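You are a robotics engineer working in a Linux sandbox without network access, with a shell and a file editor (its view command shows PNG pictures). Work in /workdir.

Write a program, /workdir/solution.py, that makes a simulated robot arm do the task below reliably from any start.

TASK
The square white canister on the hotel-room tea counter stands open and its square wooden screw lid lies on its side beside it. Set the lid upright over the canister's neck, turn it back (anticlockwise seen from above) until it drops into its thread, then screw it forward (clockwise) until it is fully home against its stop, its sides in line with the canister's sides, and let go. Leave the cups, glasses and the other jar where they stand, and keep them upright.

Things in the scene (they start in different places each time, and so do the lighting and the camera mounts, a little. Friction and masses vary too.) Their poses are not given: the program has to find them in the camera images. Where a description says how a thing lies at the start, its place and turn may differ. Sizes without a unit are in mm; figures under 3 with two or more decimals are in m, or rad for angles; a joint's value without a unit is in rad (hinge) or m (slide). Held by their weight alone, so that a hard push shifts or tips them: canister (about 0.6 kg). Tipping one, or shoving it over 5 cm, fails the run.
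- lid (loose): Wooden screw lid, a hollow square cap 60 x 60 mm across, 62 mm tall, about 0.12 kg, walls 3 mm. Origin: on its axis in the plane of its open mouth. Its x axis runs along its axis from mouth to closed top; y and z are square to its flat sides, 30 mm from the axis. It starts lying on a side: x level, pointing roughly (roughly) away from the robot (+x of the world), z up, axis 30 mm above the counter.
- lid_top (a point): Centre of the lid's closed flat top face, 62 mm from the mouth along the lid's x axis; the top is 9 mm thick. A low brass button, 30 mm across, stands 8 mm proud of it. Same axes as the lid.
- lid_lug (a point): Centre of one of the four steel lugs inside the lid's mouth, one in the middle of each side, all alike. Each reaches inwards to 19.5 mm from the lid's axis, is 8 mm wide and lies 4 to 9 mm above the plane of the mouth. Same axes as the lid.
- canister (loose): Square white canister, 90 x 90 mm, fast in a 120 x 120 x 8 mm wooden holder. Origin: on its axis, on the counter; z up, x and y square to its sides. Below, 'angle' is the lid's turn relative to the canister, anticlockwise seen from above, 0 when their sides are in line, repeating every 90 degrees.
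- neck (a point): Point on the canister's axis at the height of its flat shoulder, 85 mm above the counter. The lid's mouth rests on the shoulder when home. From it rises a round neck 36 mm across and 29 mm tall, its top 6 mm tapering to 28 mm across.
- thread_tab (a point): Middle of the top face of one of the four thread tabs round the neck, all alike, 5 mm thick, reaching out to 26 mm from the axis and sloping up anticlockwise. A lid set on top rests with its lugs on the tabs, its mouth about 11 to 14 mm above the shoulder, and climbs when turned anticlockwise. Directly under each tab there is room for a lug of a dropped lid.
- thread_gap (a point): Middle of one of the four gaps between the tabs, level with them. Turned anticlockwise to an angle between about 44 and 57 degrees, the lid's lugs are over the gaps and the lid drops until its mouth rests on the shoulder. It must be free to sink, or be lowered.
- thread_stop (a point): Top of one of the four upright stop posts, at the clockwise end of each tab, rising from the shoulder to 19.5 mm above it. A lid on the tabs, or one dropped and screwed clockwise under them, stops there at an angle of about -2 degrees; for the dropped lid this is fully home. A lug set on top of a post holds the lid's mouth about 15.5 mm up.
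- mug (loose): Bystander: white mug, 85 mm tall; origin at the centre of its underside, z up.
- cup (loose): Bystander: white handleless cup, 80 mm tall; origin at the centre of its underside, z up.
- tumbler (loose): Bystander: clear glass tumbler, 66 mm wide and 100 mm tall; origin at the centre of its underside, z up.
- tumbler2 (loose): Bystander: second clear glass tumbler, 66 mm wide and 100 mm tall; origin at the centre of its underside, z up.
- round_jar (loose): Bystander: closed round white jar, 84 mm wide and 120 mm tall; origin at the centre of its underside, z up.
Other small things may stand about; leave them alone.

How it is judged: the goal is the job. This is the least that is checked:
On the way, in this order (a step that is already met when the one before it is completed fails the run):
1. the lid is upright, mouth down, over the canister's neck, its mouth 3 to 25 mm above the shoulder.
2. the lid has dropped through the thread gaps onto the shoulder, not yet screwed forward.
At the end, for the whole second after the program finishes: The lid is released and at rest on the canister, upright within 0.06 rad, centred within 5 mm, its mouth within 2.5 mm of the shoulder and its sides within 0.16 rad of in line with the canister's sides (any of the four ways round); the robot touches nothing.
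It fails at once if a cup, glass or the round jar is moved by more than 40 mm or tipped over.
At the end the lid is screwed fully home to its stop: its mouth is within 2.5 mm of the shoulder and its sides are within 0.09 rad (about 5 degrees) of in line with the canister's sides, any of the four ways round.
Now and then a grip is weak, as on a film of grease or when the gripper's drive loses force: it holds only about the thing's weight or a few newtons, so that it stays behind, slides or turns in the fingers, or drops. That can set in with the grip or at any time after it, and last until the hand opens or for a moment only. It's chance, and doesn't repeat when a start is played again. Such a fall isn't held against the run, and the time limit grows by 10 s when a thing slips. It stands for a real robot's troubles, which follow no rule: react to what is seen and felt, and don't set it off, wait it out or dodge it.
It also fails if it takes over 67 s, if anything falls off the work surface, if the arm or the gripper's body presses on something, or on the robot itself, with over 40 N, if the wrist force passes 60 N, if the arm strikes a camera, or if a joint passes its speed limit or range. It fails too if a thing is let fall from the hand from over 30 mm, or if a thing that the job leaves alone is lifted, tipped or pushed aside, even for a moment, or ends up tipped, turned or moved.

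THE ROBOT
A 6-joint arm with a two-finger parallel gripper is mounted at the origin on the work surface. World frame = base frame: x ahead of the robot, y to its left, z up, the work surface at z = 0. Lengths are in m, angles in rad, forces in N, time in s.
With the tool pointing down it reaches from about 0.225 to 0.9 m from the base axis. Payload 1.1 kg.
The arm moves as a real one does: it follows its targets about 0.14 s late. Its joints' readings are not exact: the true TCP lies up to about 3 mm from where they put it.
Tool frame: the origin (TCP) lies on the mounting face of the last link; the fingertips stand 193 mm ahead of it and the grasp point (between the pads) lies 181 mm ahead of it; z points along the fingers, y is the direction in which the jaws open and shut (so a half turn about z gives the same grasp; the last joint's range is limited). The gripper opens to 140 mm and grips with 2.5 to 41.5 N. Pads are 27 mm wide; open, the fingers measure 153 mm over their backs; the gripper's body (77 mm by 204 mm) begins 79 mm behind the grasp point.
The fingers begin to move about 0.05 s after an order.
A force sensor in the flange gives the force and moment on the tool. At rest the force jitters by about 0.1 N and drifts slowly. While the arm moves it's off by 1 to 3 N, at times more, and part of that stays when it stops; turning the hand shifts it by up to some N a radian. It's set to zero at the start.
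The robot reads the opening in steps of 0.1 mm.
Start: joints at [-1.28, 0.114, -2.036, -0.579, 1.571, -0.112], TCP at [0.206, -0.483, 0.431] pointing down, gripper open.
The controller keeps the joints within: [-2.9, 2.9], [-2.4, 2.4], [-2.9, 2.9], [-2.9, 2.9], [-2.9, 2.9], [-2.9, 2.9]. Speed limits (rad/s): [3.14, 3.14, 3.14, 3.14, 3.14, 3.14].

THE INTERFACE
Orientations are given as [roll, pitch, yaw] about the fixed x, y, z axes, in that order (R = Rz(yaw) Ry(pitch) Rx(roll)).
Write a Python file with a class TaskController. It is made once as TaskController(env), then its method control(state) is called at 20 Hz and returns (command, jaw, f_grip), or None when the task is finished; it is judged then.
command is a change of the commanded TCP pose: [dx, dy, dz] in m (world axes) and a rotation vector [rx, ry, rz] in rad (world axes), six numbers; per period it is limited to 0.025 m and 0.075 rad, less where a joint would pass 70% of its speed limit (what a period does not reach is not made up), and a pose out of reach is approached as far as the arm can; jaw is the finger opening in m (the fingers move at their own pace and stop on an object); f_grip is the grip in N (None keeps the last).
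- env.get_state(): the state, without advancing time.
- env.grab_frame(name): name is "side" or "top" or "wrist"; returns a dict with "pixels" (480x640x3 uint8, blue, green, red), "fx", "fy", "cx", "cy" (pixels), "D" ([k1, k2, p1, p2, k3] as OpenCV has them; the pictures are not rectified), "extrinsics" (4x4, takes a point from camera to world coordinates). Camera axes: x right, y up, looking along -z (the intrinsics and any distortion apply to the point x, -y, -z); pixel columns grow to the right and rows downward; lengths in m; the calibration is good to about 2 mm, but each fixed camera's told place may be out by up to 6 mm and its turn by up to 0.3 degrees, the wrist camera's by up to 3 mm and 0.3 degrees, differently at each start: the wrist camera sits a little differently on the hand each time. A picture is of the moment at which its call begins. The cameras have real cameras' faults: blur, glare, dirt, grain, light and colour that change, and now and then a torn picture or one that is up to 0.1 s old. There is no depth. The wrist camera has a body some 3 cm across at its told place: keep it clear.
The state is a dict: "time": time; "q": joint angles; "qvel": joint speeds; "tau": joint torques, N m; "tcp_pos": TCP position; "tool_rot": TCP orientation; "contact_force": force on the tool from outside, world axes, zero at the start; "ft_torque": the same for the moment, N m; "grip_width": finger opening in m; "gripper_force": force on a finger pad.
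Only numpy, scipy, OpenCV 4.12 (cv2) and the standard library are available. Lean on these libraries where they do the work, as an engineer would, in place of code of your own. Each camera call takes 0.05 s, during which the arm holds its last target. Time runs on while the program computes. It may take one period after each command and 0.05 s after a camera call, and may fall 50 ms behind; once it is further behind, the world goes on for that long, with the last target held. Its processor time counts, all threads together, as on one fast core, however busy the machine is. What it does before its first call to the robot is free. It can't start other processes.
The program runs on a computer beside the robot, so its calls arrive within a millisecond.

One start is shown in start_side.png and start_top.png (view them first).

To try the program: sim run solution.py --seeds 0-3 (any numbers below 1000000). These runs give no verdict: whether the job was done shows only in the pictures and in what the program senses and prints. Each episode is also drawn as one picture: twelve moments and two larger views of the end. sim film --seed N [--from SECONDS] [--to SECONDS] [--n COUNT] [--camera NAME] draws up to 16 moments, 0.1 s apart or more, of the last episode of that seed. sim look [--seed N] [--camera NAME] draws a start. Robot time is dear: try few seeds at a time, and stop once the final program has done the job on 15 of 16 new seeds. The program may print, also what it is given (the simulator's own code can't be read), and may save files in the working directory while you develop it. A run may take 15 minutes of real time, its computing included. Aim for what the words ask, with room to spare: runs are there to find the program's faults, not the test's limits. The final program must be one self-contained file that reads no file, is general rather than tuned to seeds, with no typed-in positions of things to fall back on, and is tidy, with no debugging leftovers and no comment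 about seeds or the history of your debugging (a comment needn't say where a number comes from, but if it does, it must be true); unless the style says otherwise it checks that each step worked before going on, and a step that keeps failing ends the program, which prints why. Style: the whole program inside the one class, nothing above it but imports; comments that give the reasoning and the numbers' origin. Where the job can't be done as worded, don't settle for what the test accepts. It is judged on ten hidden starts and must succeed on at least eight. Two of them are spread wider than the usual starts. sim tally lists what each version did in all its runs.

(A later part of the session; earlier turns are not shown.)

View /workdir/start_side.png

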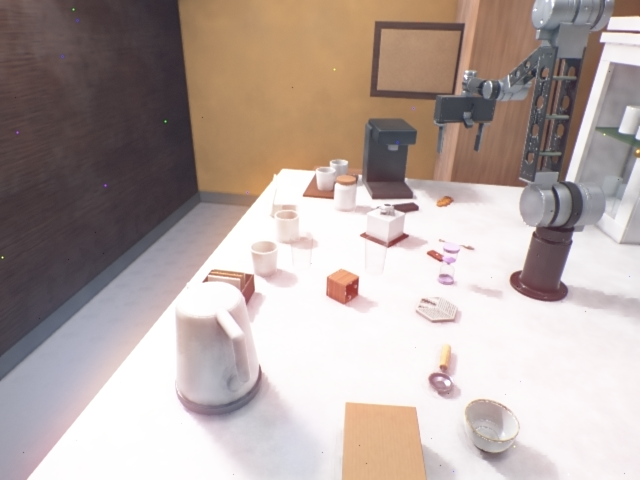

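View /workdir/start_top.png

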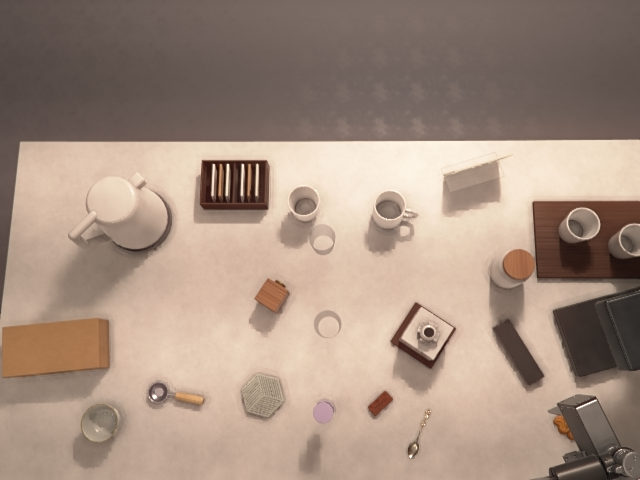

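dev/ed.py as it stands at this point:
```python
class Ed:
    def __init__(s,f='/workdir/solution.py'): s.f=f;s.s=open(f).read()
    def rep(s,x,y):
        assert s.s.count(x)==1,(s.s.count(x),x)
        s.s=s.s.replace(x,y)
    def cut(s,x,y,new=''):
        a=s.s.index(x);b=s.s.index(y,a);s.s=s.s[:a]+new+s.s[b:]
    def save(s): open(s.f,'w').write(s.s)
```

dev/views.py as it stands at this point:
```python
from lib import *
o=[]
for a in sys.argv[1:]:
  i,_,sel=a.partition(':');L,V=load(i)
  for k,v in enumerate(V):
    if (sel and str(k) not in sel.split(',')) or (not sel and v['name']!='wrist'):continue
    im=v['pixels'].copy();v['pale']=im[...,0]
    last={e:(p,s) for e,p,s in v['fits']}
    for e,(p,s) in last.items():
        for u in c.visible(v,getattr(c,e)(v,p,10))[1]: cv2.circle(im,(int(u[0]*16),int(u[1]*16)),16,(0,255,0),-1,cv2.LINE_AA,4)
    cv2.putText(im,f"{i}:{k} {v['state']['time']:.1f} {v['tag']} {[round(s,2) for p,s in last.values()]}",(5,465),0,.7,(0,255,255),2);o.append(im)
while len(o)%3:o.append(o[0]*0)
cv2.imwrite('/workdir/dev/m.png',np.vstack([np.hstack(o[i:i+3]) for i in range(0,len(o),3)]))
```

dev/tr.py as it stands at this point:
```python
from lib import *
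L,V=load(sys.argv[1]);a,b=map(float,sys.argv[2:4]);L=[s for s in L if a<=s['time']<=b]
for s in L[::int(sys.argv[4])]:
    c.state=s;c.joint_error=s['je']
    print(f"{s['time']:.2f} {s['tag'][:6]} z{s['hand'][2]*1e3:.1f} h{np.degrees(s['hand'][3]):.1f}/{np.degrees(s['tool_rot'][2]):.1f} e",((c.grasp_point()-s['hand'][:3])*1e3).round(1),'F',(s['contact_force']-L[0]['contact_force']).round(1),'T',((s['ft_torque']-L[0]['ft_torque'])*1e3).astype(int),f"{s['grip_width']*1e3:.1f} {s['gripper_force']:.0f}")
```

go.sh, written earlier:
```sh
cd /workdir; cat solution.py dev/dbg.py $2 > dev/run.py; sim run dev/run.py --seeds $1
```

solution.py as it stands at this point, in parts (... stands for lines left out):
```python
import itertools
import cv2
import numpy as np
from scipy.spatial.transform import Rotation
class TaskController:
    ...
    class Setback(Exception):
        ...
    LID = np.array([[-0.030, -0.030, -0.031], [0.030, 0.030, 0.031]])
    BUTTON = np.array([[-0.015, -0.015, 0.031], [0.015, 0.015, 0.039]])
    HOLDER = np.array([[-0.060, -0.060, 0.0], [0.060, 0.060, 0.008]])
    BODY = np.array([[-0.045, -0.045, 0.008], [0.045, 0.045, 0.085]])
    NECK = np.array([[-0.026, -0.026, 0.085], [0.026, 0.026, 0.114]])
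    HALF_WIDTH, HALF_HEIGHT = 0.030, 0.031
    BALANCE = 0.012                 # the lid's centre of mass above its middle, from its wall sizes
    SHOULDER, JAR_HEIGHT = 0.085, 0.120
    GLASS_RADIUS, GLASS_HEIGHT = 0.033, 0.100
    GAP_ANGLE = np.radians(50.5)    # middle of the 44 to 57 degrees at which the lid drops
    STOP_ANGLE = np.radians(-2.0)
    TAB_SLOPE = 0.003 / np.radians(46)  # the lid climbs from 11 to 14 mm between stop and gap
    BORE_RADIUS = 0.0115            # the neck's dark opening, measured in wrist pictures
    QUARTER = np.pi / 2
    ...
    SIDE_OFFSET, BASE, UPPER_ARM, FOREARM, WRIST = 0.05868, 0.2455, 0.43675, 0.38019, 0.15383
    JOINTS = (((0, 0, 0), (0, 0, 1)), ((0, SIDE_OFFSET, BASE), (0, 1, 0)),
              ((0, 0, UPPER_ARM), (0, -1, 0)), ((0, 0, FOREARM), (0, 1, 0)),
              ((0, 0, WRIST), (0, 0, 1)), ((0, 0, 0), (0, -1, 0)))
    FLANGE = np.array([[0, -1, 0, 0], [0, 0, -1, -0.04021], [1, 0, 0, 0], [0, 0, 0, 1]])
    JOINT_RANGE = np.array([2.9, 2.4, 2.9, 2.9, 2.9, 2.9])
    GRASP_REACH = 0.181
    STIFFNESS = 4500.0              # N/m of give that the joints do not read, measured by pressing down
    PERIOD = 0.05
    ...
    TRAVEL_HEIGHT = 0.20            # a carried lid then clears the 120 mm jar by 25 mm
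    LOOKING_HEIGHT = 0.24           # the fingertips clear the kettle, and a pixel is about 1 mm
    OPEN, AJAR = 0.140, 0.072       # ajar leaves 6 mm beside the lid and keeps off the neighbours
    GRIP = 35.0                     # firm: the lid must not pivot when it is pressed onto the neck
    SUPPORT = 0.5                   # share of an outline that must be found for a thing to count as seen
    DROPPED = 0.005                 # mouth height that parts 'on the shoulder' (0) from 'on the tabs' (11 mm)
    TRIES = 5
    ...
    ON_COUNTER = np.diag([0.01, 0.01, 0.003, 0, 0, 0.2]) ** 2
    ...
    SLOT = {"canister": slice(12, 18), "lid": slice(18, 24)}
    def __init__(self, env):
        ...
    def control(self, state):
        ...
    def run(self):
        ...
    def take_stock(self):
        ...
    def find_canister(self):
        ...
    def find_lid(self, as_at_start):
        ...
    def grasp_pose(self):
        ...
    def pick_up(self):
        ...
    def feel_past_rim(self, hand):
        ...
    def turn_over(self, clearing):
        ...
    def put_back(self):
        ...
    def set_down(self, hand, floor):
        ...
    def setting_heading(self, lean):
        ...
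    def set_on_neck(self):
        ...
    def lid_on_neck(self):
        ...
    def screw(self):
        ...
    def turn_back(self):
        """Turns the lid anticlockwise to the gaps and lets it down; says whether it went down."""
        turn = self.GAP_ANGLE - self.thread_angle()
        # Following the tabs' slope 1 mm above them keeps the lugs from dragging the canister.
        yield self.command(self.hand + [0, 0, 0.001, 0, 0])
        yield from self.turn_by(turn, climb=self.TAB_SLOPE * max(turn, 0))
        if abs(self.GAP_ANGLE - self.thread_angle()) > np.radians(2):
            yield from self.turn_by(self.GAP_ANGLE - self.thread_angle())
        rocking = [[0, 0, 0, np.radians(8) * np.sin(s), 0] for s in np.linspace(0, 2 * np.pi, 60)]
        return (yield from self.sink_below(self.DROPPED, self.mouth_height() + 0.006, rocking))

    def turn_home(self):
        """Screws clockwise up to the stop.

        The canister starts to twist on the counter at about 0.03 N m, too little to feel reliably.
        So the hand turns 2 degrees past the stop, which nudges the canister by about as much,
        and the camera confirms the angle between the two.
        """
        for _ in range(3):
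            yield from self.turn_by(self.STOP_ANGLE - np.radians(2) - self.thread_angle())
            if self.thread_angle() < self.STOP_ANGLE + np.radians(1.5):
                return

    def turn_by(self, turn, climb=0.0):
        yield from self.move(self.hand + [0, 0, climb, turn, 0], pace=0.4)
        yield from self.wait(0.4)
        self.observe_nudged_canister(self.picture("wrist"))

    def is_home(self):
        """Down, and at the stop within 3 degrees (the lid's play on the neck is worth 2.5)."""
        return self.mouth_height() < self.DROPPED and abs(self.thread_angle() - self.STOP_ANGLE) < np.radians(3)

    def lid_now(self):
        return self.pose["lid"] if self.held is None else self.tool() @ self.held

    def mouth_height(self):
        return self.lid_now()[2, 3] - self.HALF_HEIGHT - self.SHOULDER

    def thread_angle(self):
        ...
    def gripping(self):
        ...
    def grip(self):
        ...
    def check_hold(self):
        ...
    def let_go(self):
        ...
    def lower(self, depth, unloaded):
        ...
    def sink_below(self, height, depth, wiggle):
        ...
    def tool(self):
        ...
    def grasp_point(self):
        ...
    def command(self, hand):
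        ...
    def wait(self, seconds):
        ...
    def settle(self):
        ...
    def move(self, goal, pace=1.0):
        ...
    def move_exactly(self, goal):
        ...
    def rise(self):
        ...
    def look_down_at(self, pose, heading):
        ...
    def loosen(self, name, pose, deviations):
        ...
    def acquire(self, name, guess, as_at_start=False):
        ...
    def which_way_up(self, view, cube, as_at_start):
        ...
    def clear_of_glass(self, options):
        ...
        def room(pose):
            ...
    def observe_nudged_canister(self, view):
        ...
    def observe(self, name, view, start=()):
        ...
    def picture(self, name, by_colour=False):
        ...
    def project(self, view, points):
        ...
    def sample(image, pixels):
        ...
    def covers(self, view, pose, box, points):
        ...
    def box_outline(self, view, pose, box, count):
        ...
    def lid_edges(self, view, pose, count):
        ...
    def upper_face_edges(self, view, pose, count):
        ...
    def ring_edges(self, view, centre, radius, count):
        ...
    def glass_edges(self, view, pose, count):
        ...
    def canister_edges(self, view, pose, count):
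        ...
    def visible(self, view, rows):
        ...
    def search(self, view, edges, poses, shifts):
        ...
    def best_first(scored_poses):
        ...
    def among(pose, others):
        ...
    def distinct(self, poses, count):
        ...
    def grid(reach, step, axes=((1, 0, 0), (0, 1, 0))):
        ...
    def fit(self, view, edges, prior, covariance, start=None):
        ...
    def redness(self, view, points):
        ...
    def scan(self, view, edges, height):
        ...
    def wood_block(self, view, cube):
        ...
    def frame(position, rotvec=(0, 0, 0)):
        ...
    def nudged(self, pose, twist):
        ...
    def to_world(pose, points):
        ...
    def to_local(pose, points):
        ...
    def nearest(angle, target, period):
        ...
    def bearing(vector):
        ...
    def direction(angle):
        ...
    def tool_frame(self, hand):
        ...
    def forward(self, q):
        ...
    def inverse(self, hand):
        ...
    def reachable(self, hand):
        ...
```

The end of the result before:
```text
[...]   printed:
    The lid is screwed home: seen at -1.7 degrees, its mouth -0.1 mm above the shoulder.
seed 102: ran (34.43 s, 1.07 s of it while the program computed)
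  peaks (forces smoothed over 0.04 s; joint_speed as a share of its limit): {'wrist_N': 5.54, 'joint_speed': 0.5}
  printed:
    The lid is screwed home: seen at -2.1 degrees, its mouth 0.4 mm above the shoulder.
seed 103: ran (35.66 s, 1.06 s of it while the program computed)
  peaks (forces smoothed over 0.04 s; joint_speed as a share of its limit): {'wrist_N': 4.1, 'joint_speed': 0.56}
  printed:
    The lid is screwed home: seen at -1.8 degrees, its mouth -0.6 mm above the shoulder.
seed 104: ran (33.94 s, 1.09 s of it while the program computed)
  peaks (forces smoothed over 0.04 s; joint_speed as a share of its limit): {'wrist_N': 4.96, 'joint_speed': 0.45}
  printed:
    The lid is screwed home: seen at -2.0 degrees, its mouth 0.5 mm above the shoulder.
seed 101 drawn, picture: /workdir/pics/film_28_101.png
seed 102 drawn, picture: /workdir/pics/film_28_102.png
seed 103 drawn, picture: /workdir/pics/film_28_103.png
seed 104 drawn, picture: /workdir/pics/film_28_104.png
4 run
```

```bash
cd /workdir; a=$(sim film --seed 100 --from 11.9 --to 13.1 --n 4 --camera wrist | cut -d' ' -f2); b=$(sim film --seed 100 --from 39.5 --to 42.5 --n 4 --camera wrist| cut -d' ' -f2); c=$(sim film --seed 100 --n 2 --camera top| cut -d' ' -f2); python3 - $a $b $c <<'E'
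import cv2,sys,numpy as np
I=[cv2.imread(f) for f in sys.argv[1:]];print([i.shape for i in I]);w=max(i.shape[1] for i in I)
cv2.imwrite('dev/m.png',np.vstack([np.pad(i,((0,0),(0,w-i.shape[1]),(0,0))) for i in I]))
E
```

View /workdir/dev/m.png

```text
[(900, 1200, 3), (900, 1200, 3), (450, 1200, 3)]
```

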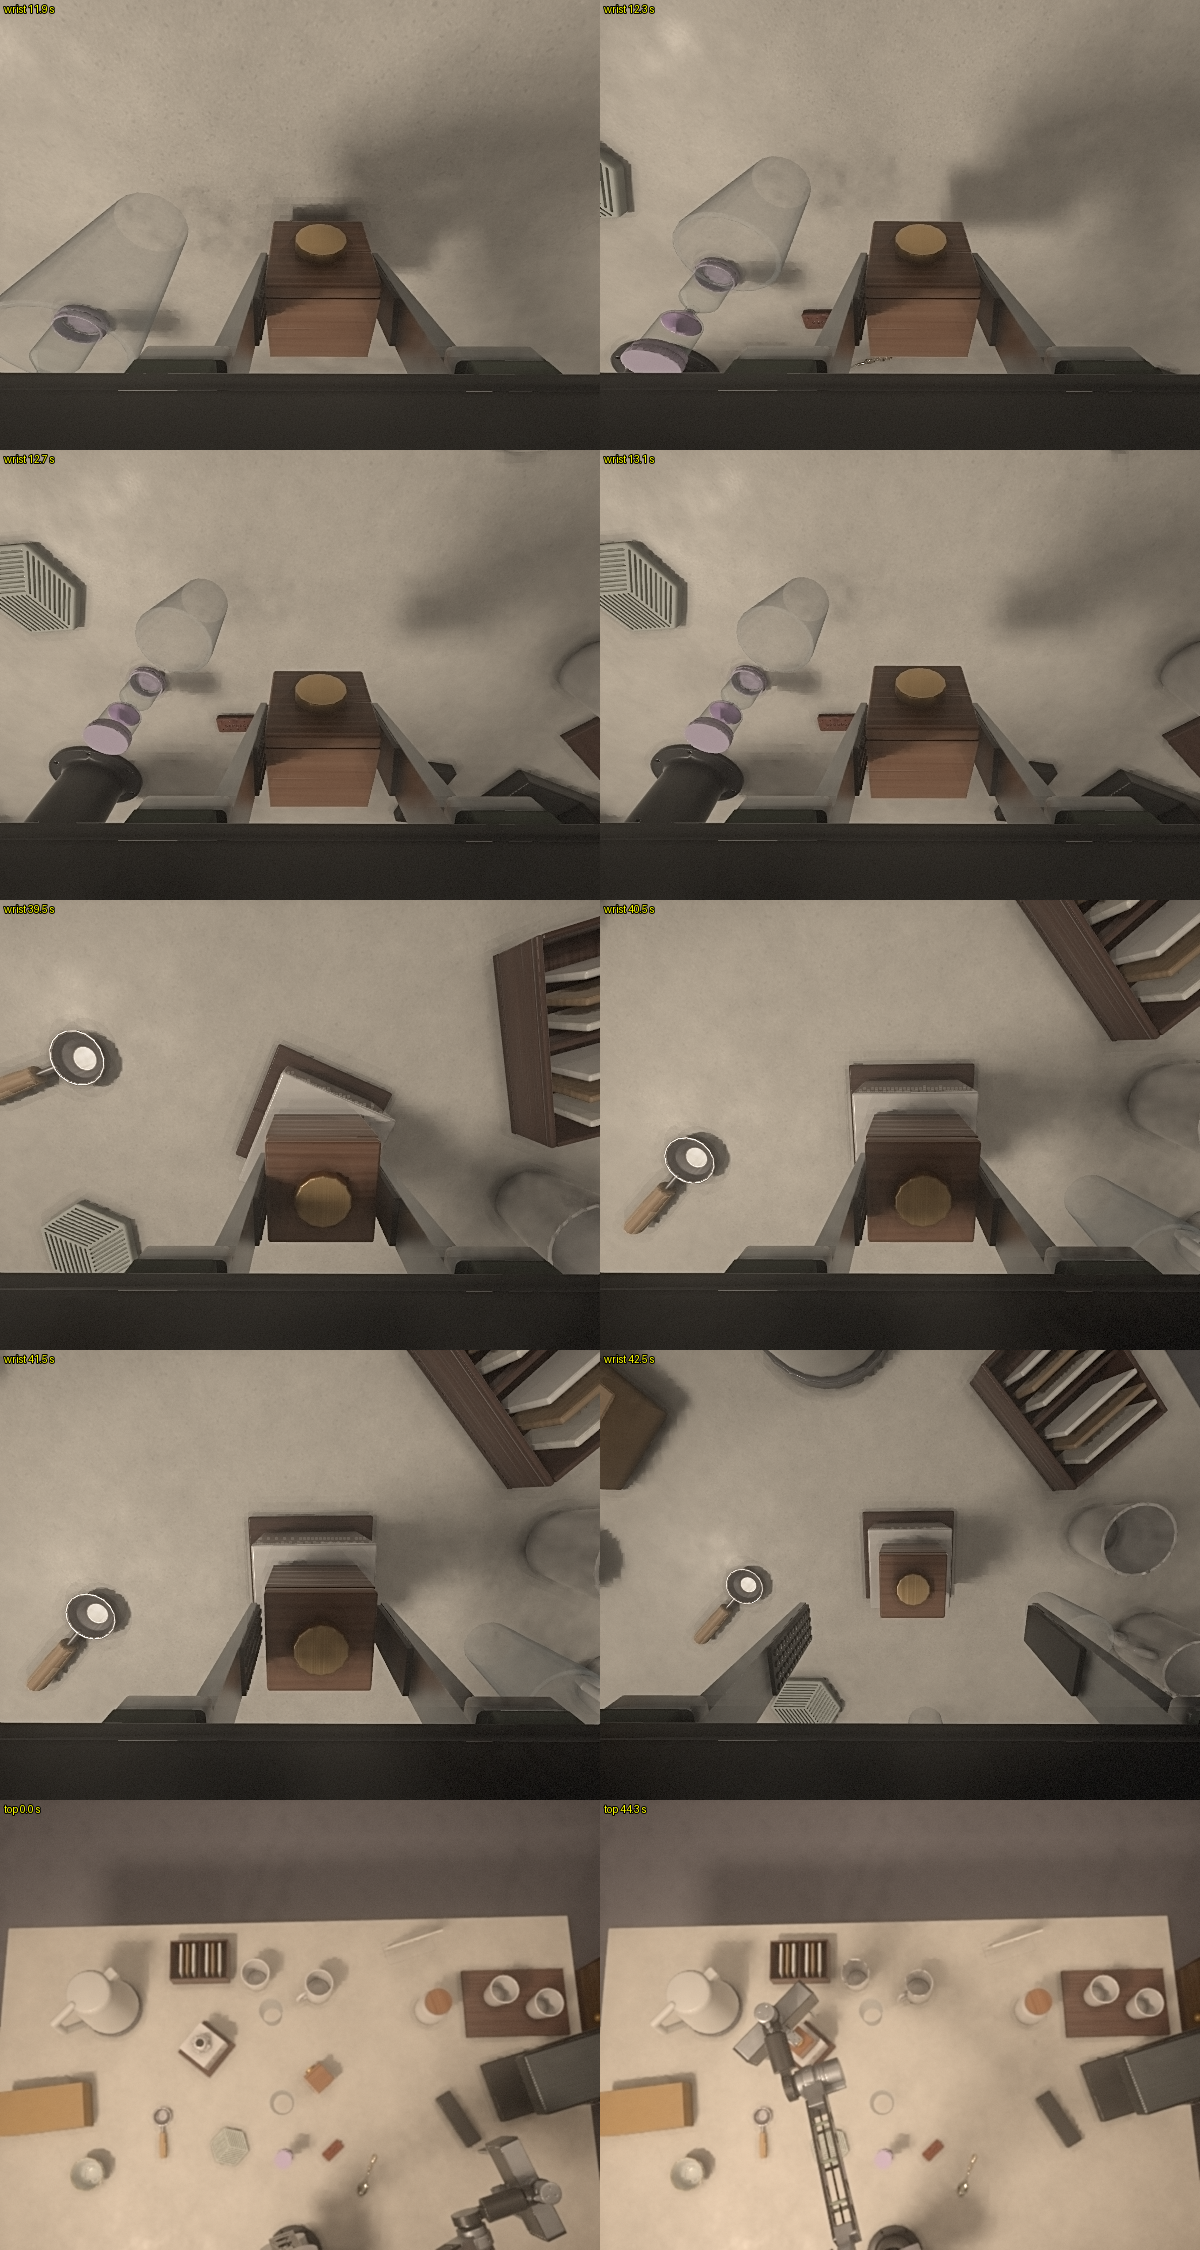

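```bash
cd /workdir; sim run solution.py --seeds 105-109 > dev/o.txt; grep -v -e printed: dev/o.txt; [ $(grep -c "screwed home" dev/o.txt) -eq 5 ] && sim run solution.py --seeds 110-115 | grep -v printed:
```

```text
seed 105: ran (36.59 s, 1.04 s of it while the program computed)
  peaks (forces smoothed over 0.04 s; joint_speed as a share of its limit): {'wrist_N': 5.84, 'joint_speed': 0.54}
    The lid is screwed home: seen at -2.0 degrees, its mouth 0.2 mm above the shoulder.
seed 106: ran (35.16 s, 1.06 s of it while the program computed)
  peaks (forces smoothed over 0.04 s; joint_speed as a share of its limit): {'wrist_N': 4.72, 'joint_speed': 0.56}
    The lid is screwed home: seen at -2.0 degrees, its mouth -0.6 mm above the shoulder.
seed 107: ran (35.68 s, 1.02 s of it while the program computed)
  peaks (forces smoothed over 0.04 s; joint_speed as a share of its limit): {'wrist_N': 6.9, 'joint_speed': 0.56}
    The lid is screwed home: seen at -1.8 degrees, its mouth -0.2 mm above the shoulder.
seed 108: ran (34.99 s, 1.04 s of it while the program computed)
  peaks (forces smoothed over 0.04 s; joint_speed as a share of its limit): {'wrist_N': 5.91, 'joint_speed': 0.51}
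    The lid is screwed home: seen at -2.2 degrees, its mouth -0.4 mm above the shoulder.
seed 109: ran (35.33 s, 1.02 s of it while the program computed)
  peaks (forces smoothed over 0.04 s; joint_speed as a share of its limit): {'wrist_N': 3.74, 'joint_speed': 0.43}
    The lid is screwed home: seen at -1.6 degrees, its mouth 0.6 mm above the shoulder.
seed 105 drawn, picture: /workdir/pics/film_33_105.png
seed 106 drawn, picture: /workdir/pics/film_33_106.png
seed 107 drawn, picture: /workdir/pics/film_33_107.png
seed 108 drawn, picture: /workdir/pics/film_33_108.png
seed 109 drawn, picture: /workdir/pics/film_33_109.png
5 run
seed 110: ran (34.63 s, 1.02 s of it while the program computed)
  peaks (forces smoothed over 0.04 s; joint_speed as a share of its limit): {'wrist_N': 3.45, 'joint_speed': 0.44}
    The lid is screwed home: seen at -1.8 degrees, its mouth -0.2 mm above the shoulder.
seed 111: ran (37.35 s, 1.1 s of it while the program computed)
  peaks (forces smoothed over 0.04 s; joint_speed as a share of its limit): {'wrist_N': 7.14, 'joint_speed': 0.56}
    The lid is screwed home: seen at 0.2 degrees, its mouth -0.4 mm above the shoulder.
seed 112: ran (42.41 s, 1.16 s of it while the program computed)
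  peaks (forces smoothed over 0.04 s; joint_speed as a share of its limit): {'wrist_N': 7.75, 'joint_speed': 0.45}
    Setback at 35.1 s: the lid is not home.
    The lid is screwed home: seen at -2.2 degrees, its mouth 0.1 mm above the shoulder.
seed 113: ran (36.58 s, 1.07 s of it while the program computed)
  peaks (forces smoothed over 0.04 s; joint_speed as a share of its limit): {'wrist_N': 7.37, 'joint_speed': 0.56}
    The lid is screwed home: seen at -1.5 degrees, its mouth 0.2 mm above the shoulder.
seed 114: ran (36.36 s, 1.06 s of it while the program computed)
  peaks (forces smoothed over 0.04 s; joint_speed as a share of its limit): {'wrist_N': 4.01, 'joint_speed': 0.56}
    The lid is screwed home: seen at -1.9 degrees, its mouth -0.1 mm above the shoulder.
seed 115: ran (34.81 s, 1.06 s of it while the program computed)
  peaks (forces smoothed over 0.04 s; joint_speed as a share of its limit): {'wrist_N': 4.61, 'joint_speed': 0.56}
    The lid is screwed home: seen at -2.0 degrees, its mouth -0.8 mm above the shoulder.
seed 110 drawn, picture: /workdir/pics/film_39_110.png
seed 111 drawn, picture: /workdir/pics/film_39_111.png
seed 112 drawn, picture: /workdir/pics/film_39_112.png
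seed 113 drawn, picture: /workdir/pics/film_39_113.png
seed 114 drawn, picture: /workdir/pics/film_39_114.png
seed 115 drawn, picture: /workdir/pics/film_39_115.png
6 run
```

```bash
cd /workdir; python3 - <<'E'
import cv2,glob,subprocess,numpy as np
def film(*a): return cv2.imread(subprocess.check_output(['sim','film',*map(str,a)]).split()[-1].decode())
o=[]
for s in range(100,116):
    f=cv2.imread(glob.glob(f'pics/film_*_{s}.png')[0]);w=f[-450:,:600][90:330,210:420]
    t=film('--seed',s,'--n',2,'--camera','top').astype(int);d=np.clip(128+2*(t[:,600:]-t[:,:600]),0,255).astype(np.uint8)[100:]
    im=np.hstack([w,cv2.resize(d,(411,240),interpolation=cv2.INTER_AREA)]);cv2.putText(im,str(s),(3,20),0,.7,(0,255,255),2);o.append(im)
o+=[o[0]*0]*2
cv2.imwrite('dev/m.png',np.vstack([np.hstack(o[i:i+3]) for i in range(0,18,3)]))
cv2.imwrite('dev/m2.png',film('--seed',112,'--from',26,'--to',35,'--n',12,'--camera','wrist'))
E
sim tally
```

View /workdir/dev/m.png

View /workdir/dev/m2.png

```text
version 1, dev/probe1.py: 1 runs, on seeds 1; peak wrist force 1 N, highest fall 0 mm, largest shift of a thing to be left alone 0 mm
version 2, dev/run.py: 1 runs, on seeds 1; peak wrist force 9 N, highest fall 0 mm, largest shift of a thing to be left alone 0 mm
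version 3, dev/run.py: 4 runs, on seeds 2-5; peak wrist force 8 N, highest fall 0 mm, largest shift of a thing to be left alone 0 mm
version 4, dev/run.py: 2 runs, on seeds 4-5; peak wrist force 7 N, highest fall 0 mm, largest shift of a thing to be left alone 0 mm
version 5, dev/run.py: 4 runs, on seeds 8-11; peak wrist force 2 N, highest fall 0 mm, largest shift of a thing to be left alone 0 mm
version 6, dev/run.py: 4 runs, on seeds 8-11; peak wrist force 7 N, highest fall 0 mm, largest shift of a thing to be left alone 0 mm
version 7, dev/run.py: 2 runs, on seeds 12-13; peak wrist force 4 N, highest fall 122 mm, largest shift of a thing to be left alone 6 mm
version 8, dev/run.py: 3 runs, on seeds 13-15; peak wrist force 34 N, highest fall 126 mm, largest shift of a thing to be left alone 143 mm
version 9, dev/run.py: 2 runs, on seeds 23,25; peak wrist force 5 N, highest fall 2 mm, largest shift of a thing to be left alone 0 mm
version 10, solution.py as it stands: 16 runs, on seeds 100-115; peak wrist force 8 N, highest fall 0 mm, largest shift of a thing to be left alone 0 mm
```

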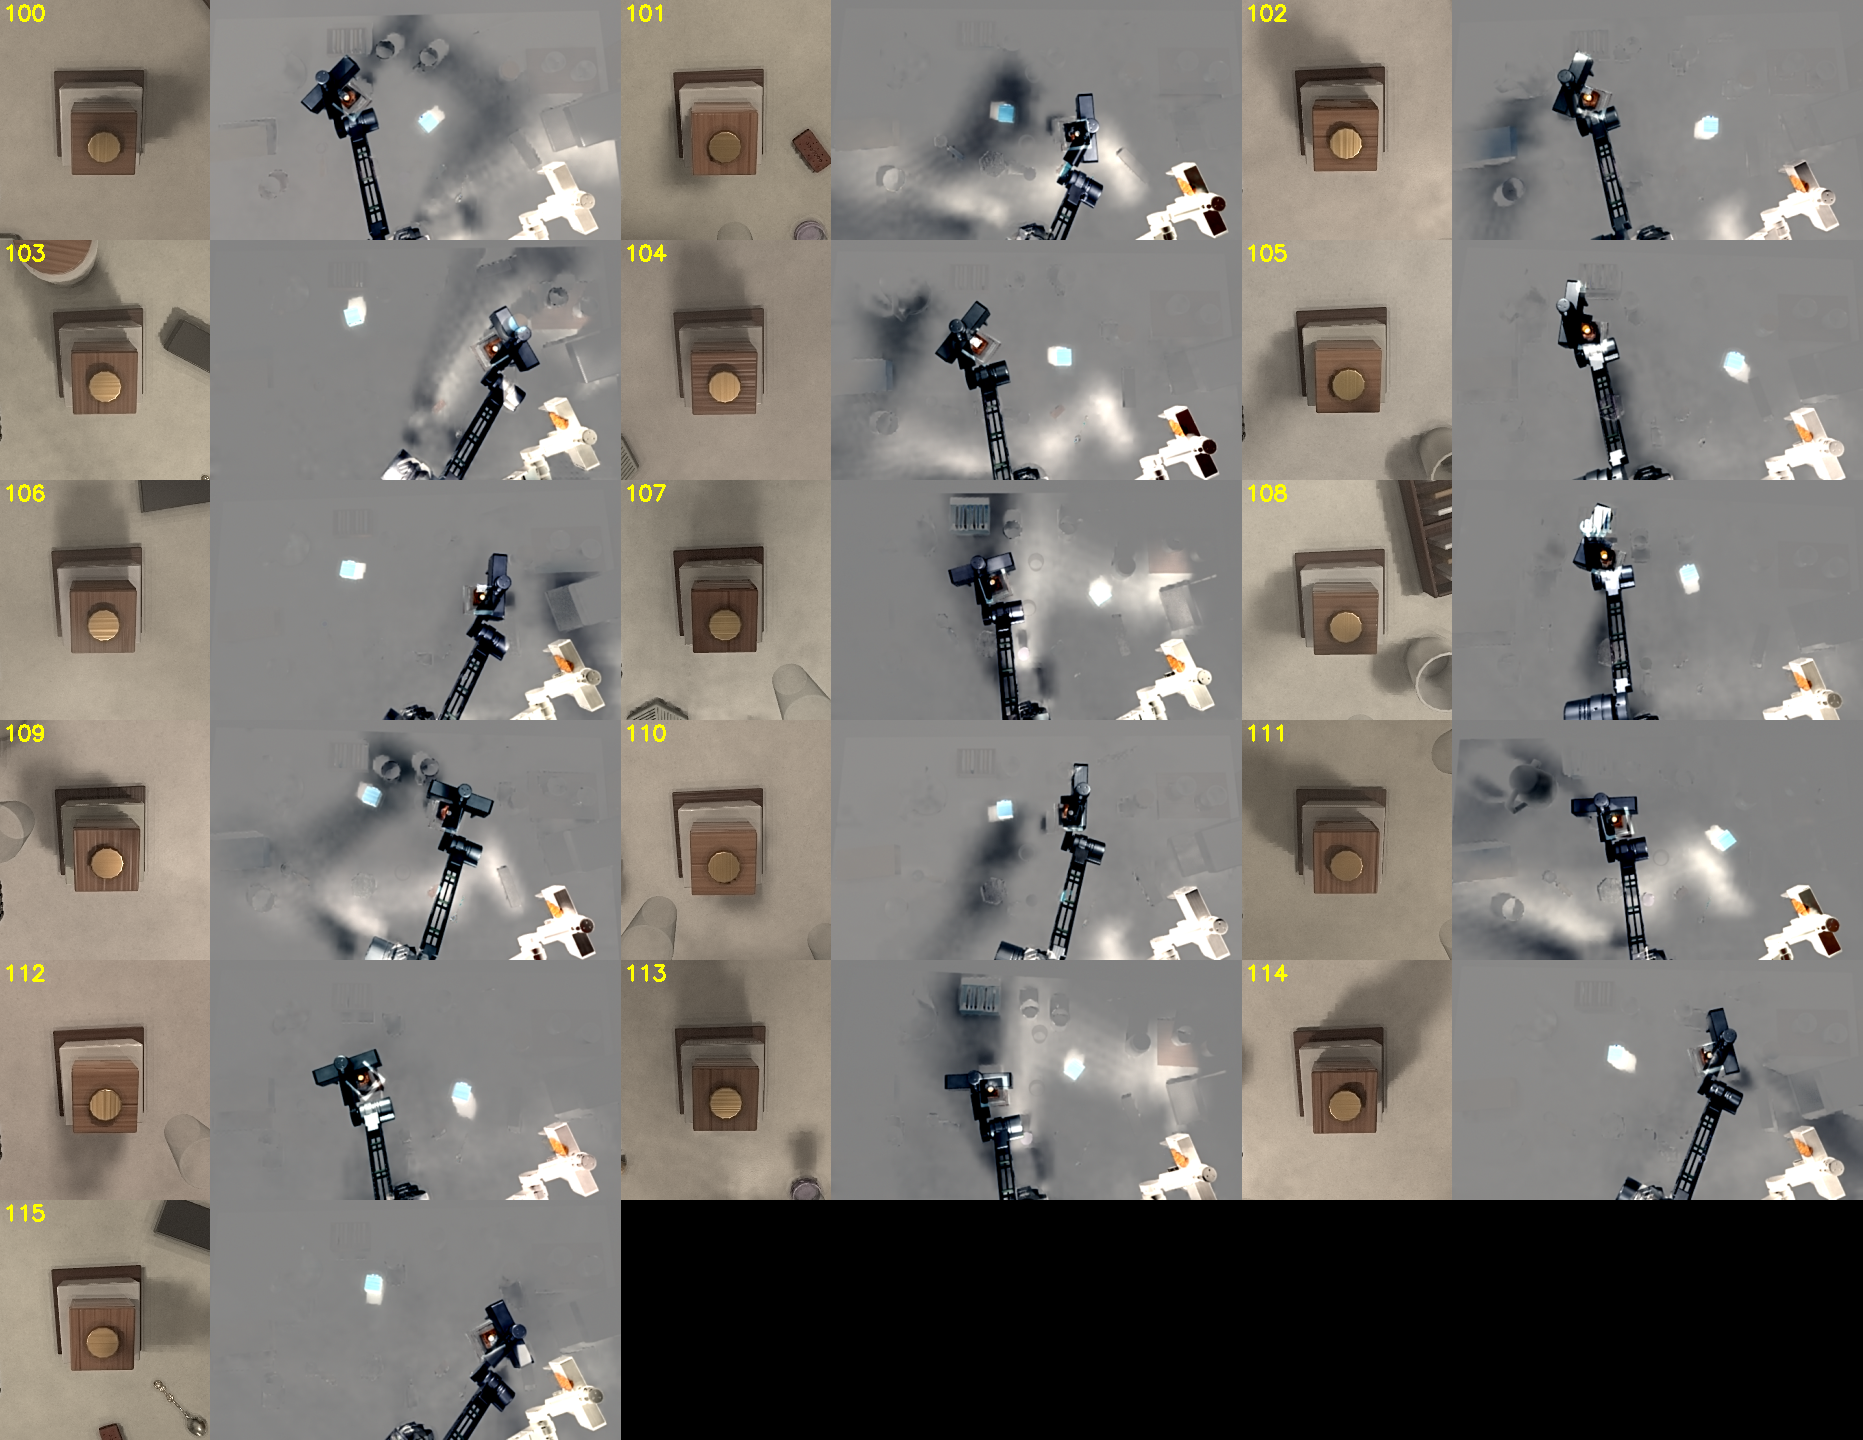

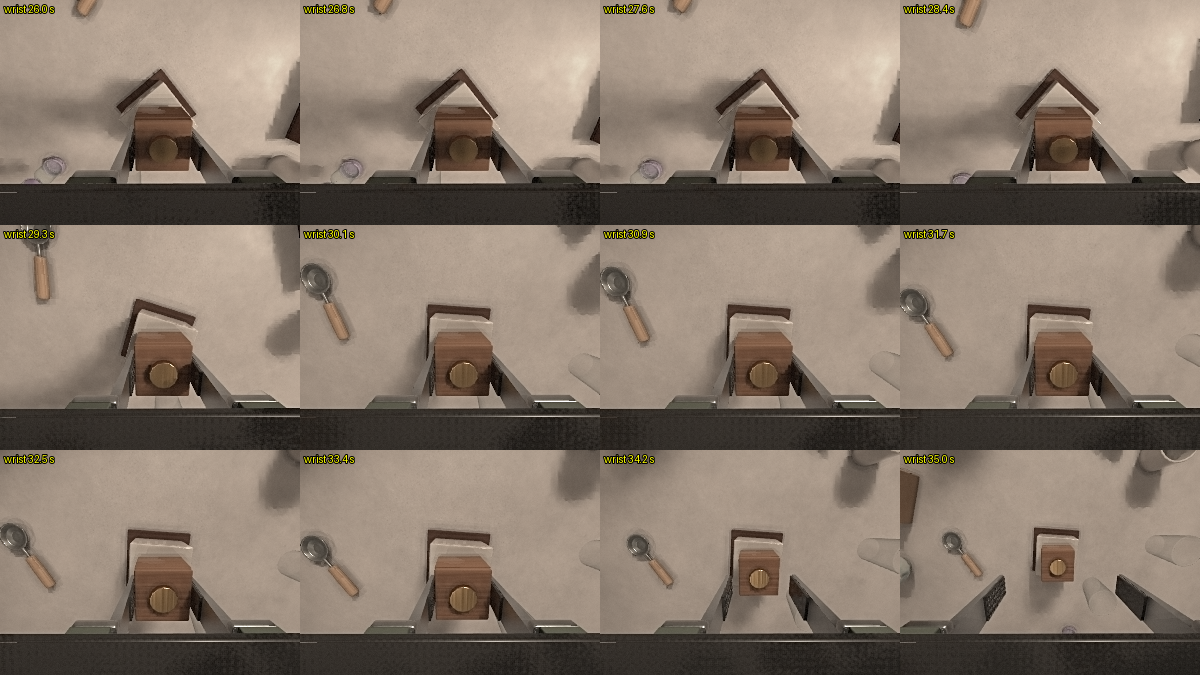

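```bash
cd /workdir; cp solution.py dev/v10.py; cat > dev/edit10.py <<'E'
from ed import Ed
e=Ed()
e.rep("        return (yield from self.sink_below(self.DROPPED, self.mouth_height() + 0.006, rocking))\n",'''        if not (yield from self.sink_below(self.DROPPED, self.mouth_height() + 0.006, rocking)):
            return False
        # Easing off after the touch leaves the lid about 1 mm up (logged). That is all the room
        # under the tabs' low end, where the lugs would wedge and drag the canister round.
        yield self.command(self.hand - [0, 0, 0.001, 0, 0])
        yield from self.wait(0.2)
        return True
''')
e.cut("    def is_home","    def lid_now",'''    def is_home(self):
        """Down, and at the stop: within 1 degree, as readings at the stop scatter by about half that."""
        return self.mouth_height() < self.DROPPED and self.thread_angle() < self.STOP_ANGLE + np.radians(1)

''')
e.cut("        for _ in range(3):\n            yield from self.turn_by","    def turn_by",'''        yield from self.turn_by(self.STOP_ANGLE - np.radians(2) - self.thread_angle())

''')
e.rep("and the camera confirms the angle between the two.","and the camera then judges the angle between the two. A lid that has bound early is not\n        forced: letting go and gripping afresh frees it.")
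e.save()
E
python3 dev/edit10.py; bash dev/go.sh 111-112 | grep -v -e hold -e drawn
```

```text
seed 111: ran (35.64 s, 1.04 s of it while the program computed)
  peaks (forces smoothed over 0.04 s; joint_speed as a share of its limit): {'wrist_N': 6.78, 'joint_speed': 0.56}
  printed:
    LOG 22
    13.3 pick_up -> None 
    19.4 lower -> None mouth 13.5 angle 11.3 tilt 0.1 off [-0.42 -0.02] can [564.99 152.33] 13.9
    23.0 lid_on_neck -> True mouth 12.5 angle 11.1 tilt 0.3 off [ 0.74 -0.33] can [565.44 152.47] 13.8
    29.2 lower -> None mouth 0.6 angle 50.4 tilt 0.4 off [-0.86  0.22] can [565.67 152.31] 13.9
    32.5 turn_home -> None mouth 0.5 angle -2.9 tilt 0.3 off [0.52 0.54] can [565.28 151.8 ] 12.8
    34.3 lid_on_neck -> True mouth -0.2 angle -1.8 tilt 0.2 off [ 0.36 -0.05] can [565.74 152.11] 12.7
    The lid is screwed home: seen at -1.8 degrees, its mouth -0.2 mm above the shoulder.
seed 112: ran (52.31 s, 1.06 s of it while the program computed)
  peaks (forces smoothed over 0.04 s; joint_speed as a share of its limit): {'wrist_N': 7.62, 'joint_speed': 0.45}
  printed:
    LOG 23
    Setback at 12.5 s: the lid has moved in the fingers.
    14.6 lower -> None mouth -90.8 angle 41.1 tilt 90.1 off [ -44.59 -398.89] can [467.62 192.81] 48.7
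    14.6 put_back -> None 
    17.2 take_stock -> False 
    Setback at 21.1 s: the lid has moved in the fingers.
    24.1 lower -> None mouth -104.5 angle 37.7 tilt 90.0 off [ -41.69 -399.82] can [467.58 192.57] 48.7
    24.1 put_back -> None 
    26.7 take_stock -> False 
    31.8 pick_up -> None 
    37.9 lower -> None mouth 14.6 angle 33.9 tilt 0.0 off [-0.55 -0.  ] can [467.62 192.44] 48.8
    40.5 lid_on_neck -> True mouth 12.7 angle 33.9 tilt 0.4 off [0.3  0.28] can [467.75 192.36] 48.6
    45.9 lower -> None mouth 0.8 angle 50.4 tilt 0.5 off [-0.96 -0.84] can [467.89 192.86] 48.7
    49.1 turn_home -> None mouth 0.5 angle -2.9 tilt 0.4 off [-0.22  0.33] can [467.86 192.17] 47.6
    51.0 lid_on_neck -> True mouth -0.0 angle -1.9 tilt 0.1 off [0.19 0.17] can [468.11 192.25] 47.6
    The lid is screwed home: seen at -1.9 degrees, its mouth -0.0 mm above the shoulder.
2 run
```

```bash
cd /workdir; python3 dev/views.py 23:5,6,11; python3 dev/tr.py 23 11.4 12.6 4;python3 dev/tr.py 23 20 21.2 4
```

View /workdir/dev/m.png

```text
11.54 pick_u z36.0 h-16.5/-16.5 e [ 0.4 -0.1  0.7] F [0. 0. 0.] T [0 0 0] 72.0 0
11.74 pick_u z36.0 h-16.5/-16.5 e [ 0.3 -0.   0.6] F [-0.6  0.5  1.6] T [128 151 -14] 59.9 35
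11.94 pick_u z39.4 h-16.5/-16.5 e [ 0.4 -0.1 -2.9] F [ 0.1 -0.1  1. ] T [-40  41 -10] 59.9 8
12.14 pick_u z51.0 h-16.5/-16.4 e [ -1.3   0.9 -10.8] F [-0.  -0.9 -2.2] T [-22 -53  10] 59.9 8
12.34 pick_u z51.0 h-16.5/-16.5 e [ 0.4 -0.1 -0. ] F [-0.9 -0.3 -1.8] T [ -6 -76   3] 59.9 8
20.14 pick_u z36.0 h-16.4/-16.3 e [ 0.5 -0.   0.8] F [0. 0. 0.] T [0 0 0] 72.0 0
20.34 pick_u z36.0 h-16.4/-16.3 e [0.4 0.  0.6] F [-0.2  0.   1.1] T [ 77 146   0] 59.9 35
20.54 pick_u z39.4 h-16.4/-16.4 e [ 0.5  0.  -2.9] F [0.3 0.  0.6] T [-40  35  -1] 59.9 8
20.74 pick_u z51.0 h-16.4/-16.3 e [ -1.2   1.  -10.8] F [ 0.8 -1.  -2.1] T [-22 -42  16] 59.9 8
20.94 pick_u z51.0 h-16.4/-16.4 e [ 0.4  0.1 -0. ] F [ 0.2 -0.4 -1.3] T [-14 -55  14] 59.9 8
```

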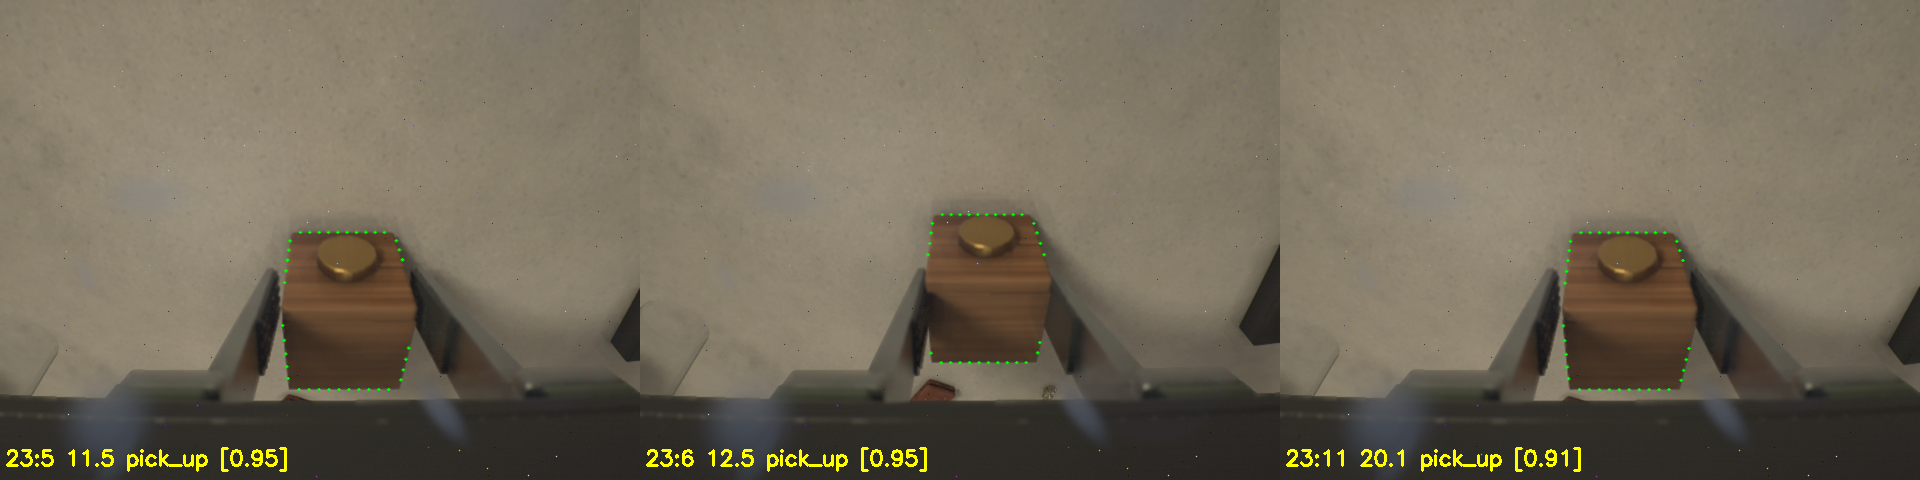

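```bash
cd /workdir; for r in 200-203 204-207 208-211 212-215; do sim run solution.py --seeds $r > dev/o.txt; grep -v -e printed: -e drawn -e peaks dev/o.txt; [ $(grep -c "screwed home" dev/o.txt) -eq 4 ] || break; done; sim tally | tail -2
python3 - <<'E'
import cv2,glob,numpy as np
o=[]
for s in range(200,216):
    g=glob.glob(f'pics/film_*_{s}.png');im=cv2.imread(g[0])[-450:,:600][90:330,210:420].copy() if g else o[0]*0
    cv2.putText(im,str(s),(3,20),0,.7,(0,255,255),2);o.append(im)
cv2.imwrite('dev/m.png',np.vstack([np.hstack(o[:8]),np.hstack(o[8:])]))
E
grep -n -i -e seed -e "open(" -e "print(" solution.py
```

View /workdir/dev/m.png

```text
seed 200: ran (34.85 s, 1.05 s of it while the program computed)
    The lid is screwed home: seen at -2.3 degrees, its mouth 0.1 mm above the shoulder.
seed 201: ran (36.99 s, 1.09 s of it while the program computed)
    The lid is screwed home: seen at -2.1 degrees, its mouth -0.2 mm above the shoulder.
seed 202: ran (36.52 s, 1.07 s of it while the program computed)
    The lid is screwed home: seen at -1.8 degrees, its mouth -0.2 mm above the shoulder.
seed 203: ran (34.78 s, 1.08 s of it while the program computed)
    The lid is screwed home: seen at -2.1 degrees, its mouth -0.1 mm above the shoulder.
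4 run
seed 204: ran (43.63 s, 1.02 s of it while the program computed)
    Setback at 12.8 s: the lid has moved in the fingers.
    The lid is screwed home: seen at -2.1 degrees, its mouth -0.0 mm above the shoulder.
seed 205: ran (34.6 s, 1.05 s of it while the program computed)
    The lid is screwed home: seen at -1.8 degrees, its mouth -0.1 mm above the shoulder.
seed 206: ran (33.71 s, 1.06 s of it while the program computed)
    The lid is screwed home: seen at -2.2 degrees, its mouth 0.4 mm above the shoulder.
seed 207: ran (36.29 s, 1.09 s of it while the program computed)
    The lid is screwed home: seen at -2.3 degrees, its mouth -0.5 mm above the shoulder.
4 run
seed 208: ran (36.08 s, 1.07 s of it while the program computed)
    The lid is screwed home: seen at -1.7 degrees, its mouth 0.1 mm above the shoulder.
seed 209: ran (35.13 s, 1.08 s of it while the program computed)
    The lid is screwed home: seen at -2.0 degrees, its mouth 0.1 mm above the shoulder.
seed 210: ran (44.4 s, 1.1 s of it while the program computed)
    Setback at 12.5 s: the lid has moved in the fingers.
    The lid is screwed home: seen at -2.1 degrees, its mouth -0.8 mm above the shoulder.
seed 211: ran (36.22 s, 1.07 s of it while the program computed)
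    The lid is screwed home: seen at -2.1 degrees, its mouth -0.3 mm above the shoulder.
4 run
seed 212: ran (36.28 s, 1.02 s of it while the program computed)
    The lid is screwed home: seen at -2.1 degrees, its mouth 0.0 mm above the shoulder.
seed 213: ran (33.98 s, 1.02 s of it while the program computed)
    The lid is screwed home: seen at -2.2 degrees, its mouth -0.1 mm above the shoulder.
seed 214: ran (37.93 s, 1.03 s of it while the program computed)
    The lid is screwed home: seen at -2.2 degrees, its mouth -0.0 mm above the shoulder.
seed 215: ran (33.52 s, 1.02 s of it while the program computed)
    The lid is screwed home: seen at -2.0 degrees, its mouth -0.0 mm above the shoulder.
4 run
version 11, dev/run.py: 2 runs, on seeds 111-112; peak wrist force 8 N, highest fall 0 mm, largest shift of a thing to be left alone 0 mm
version 12, solution.py as it stands: 16 runs, on seeds 200-215; peak wrist force 12 N, highest fall 0 mm, largest shift of a thing to be left alone 0 mm
92:            print(f"Giving up: {reason}.")
114:                    print(f"The lid is screwed home: seen at {np.degrees(self.thread_angle()):.1f} degrees, "
119:                print(f"Setback at {self.state['time']:.1f} s: {reason}.")
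```

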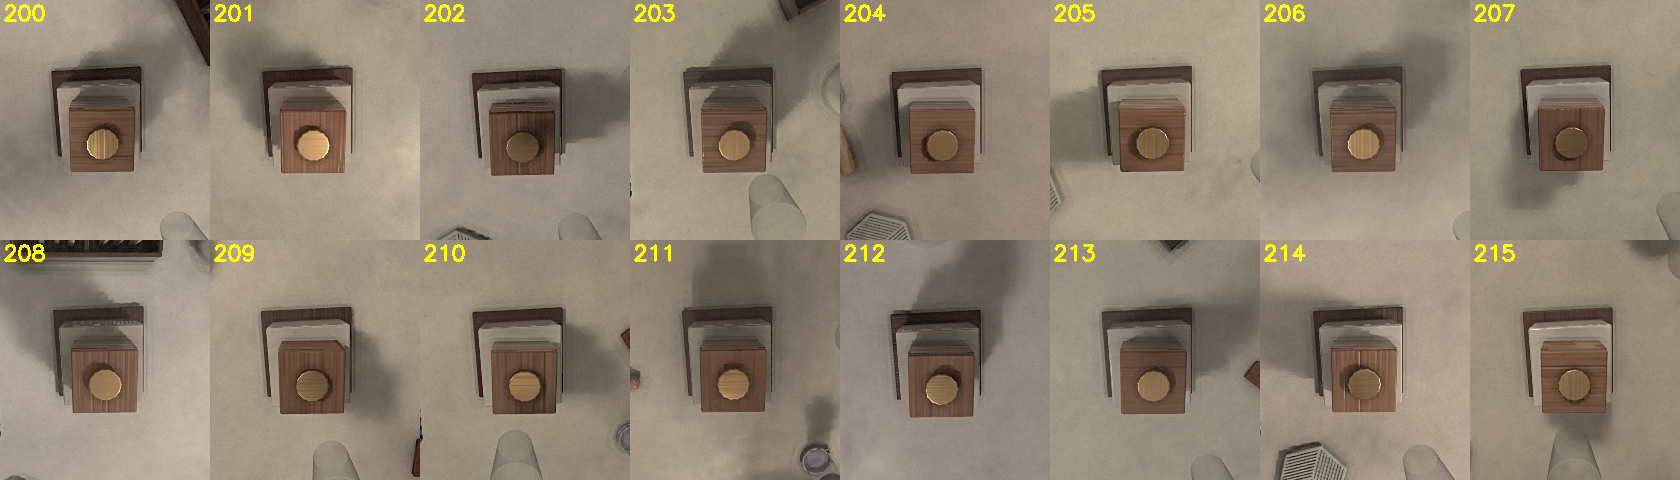

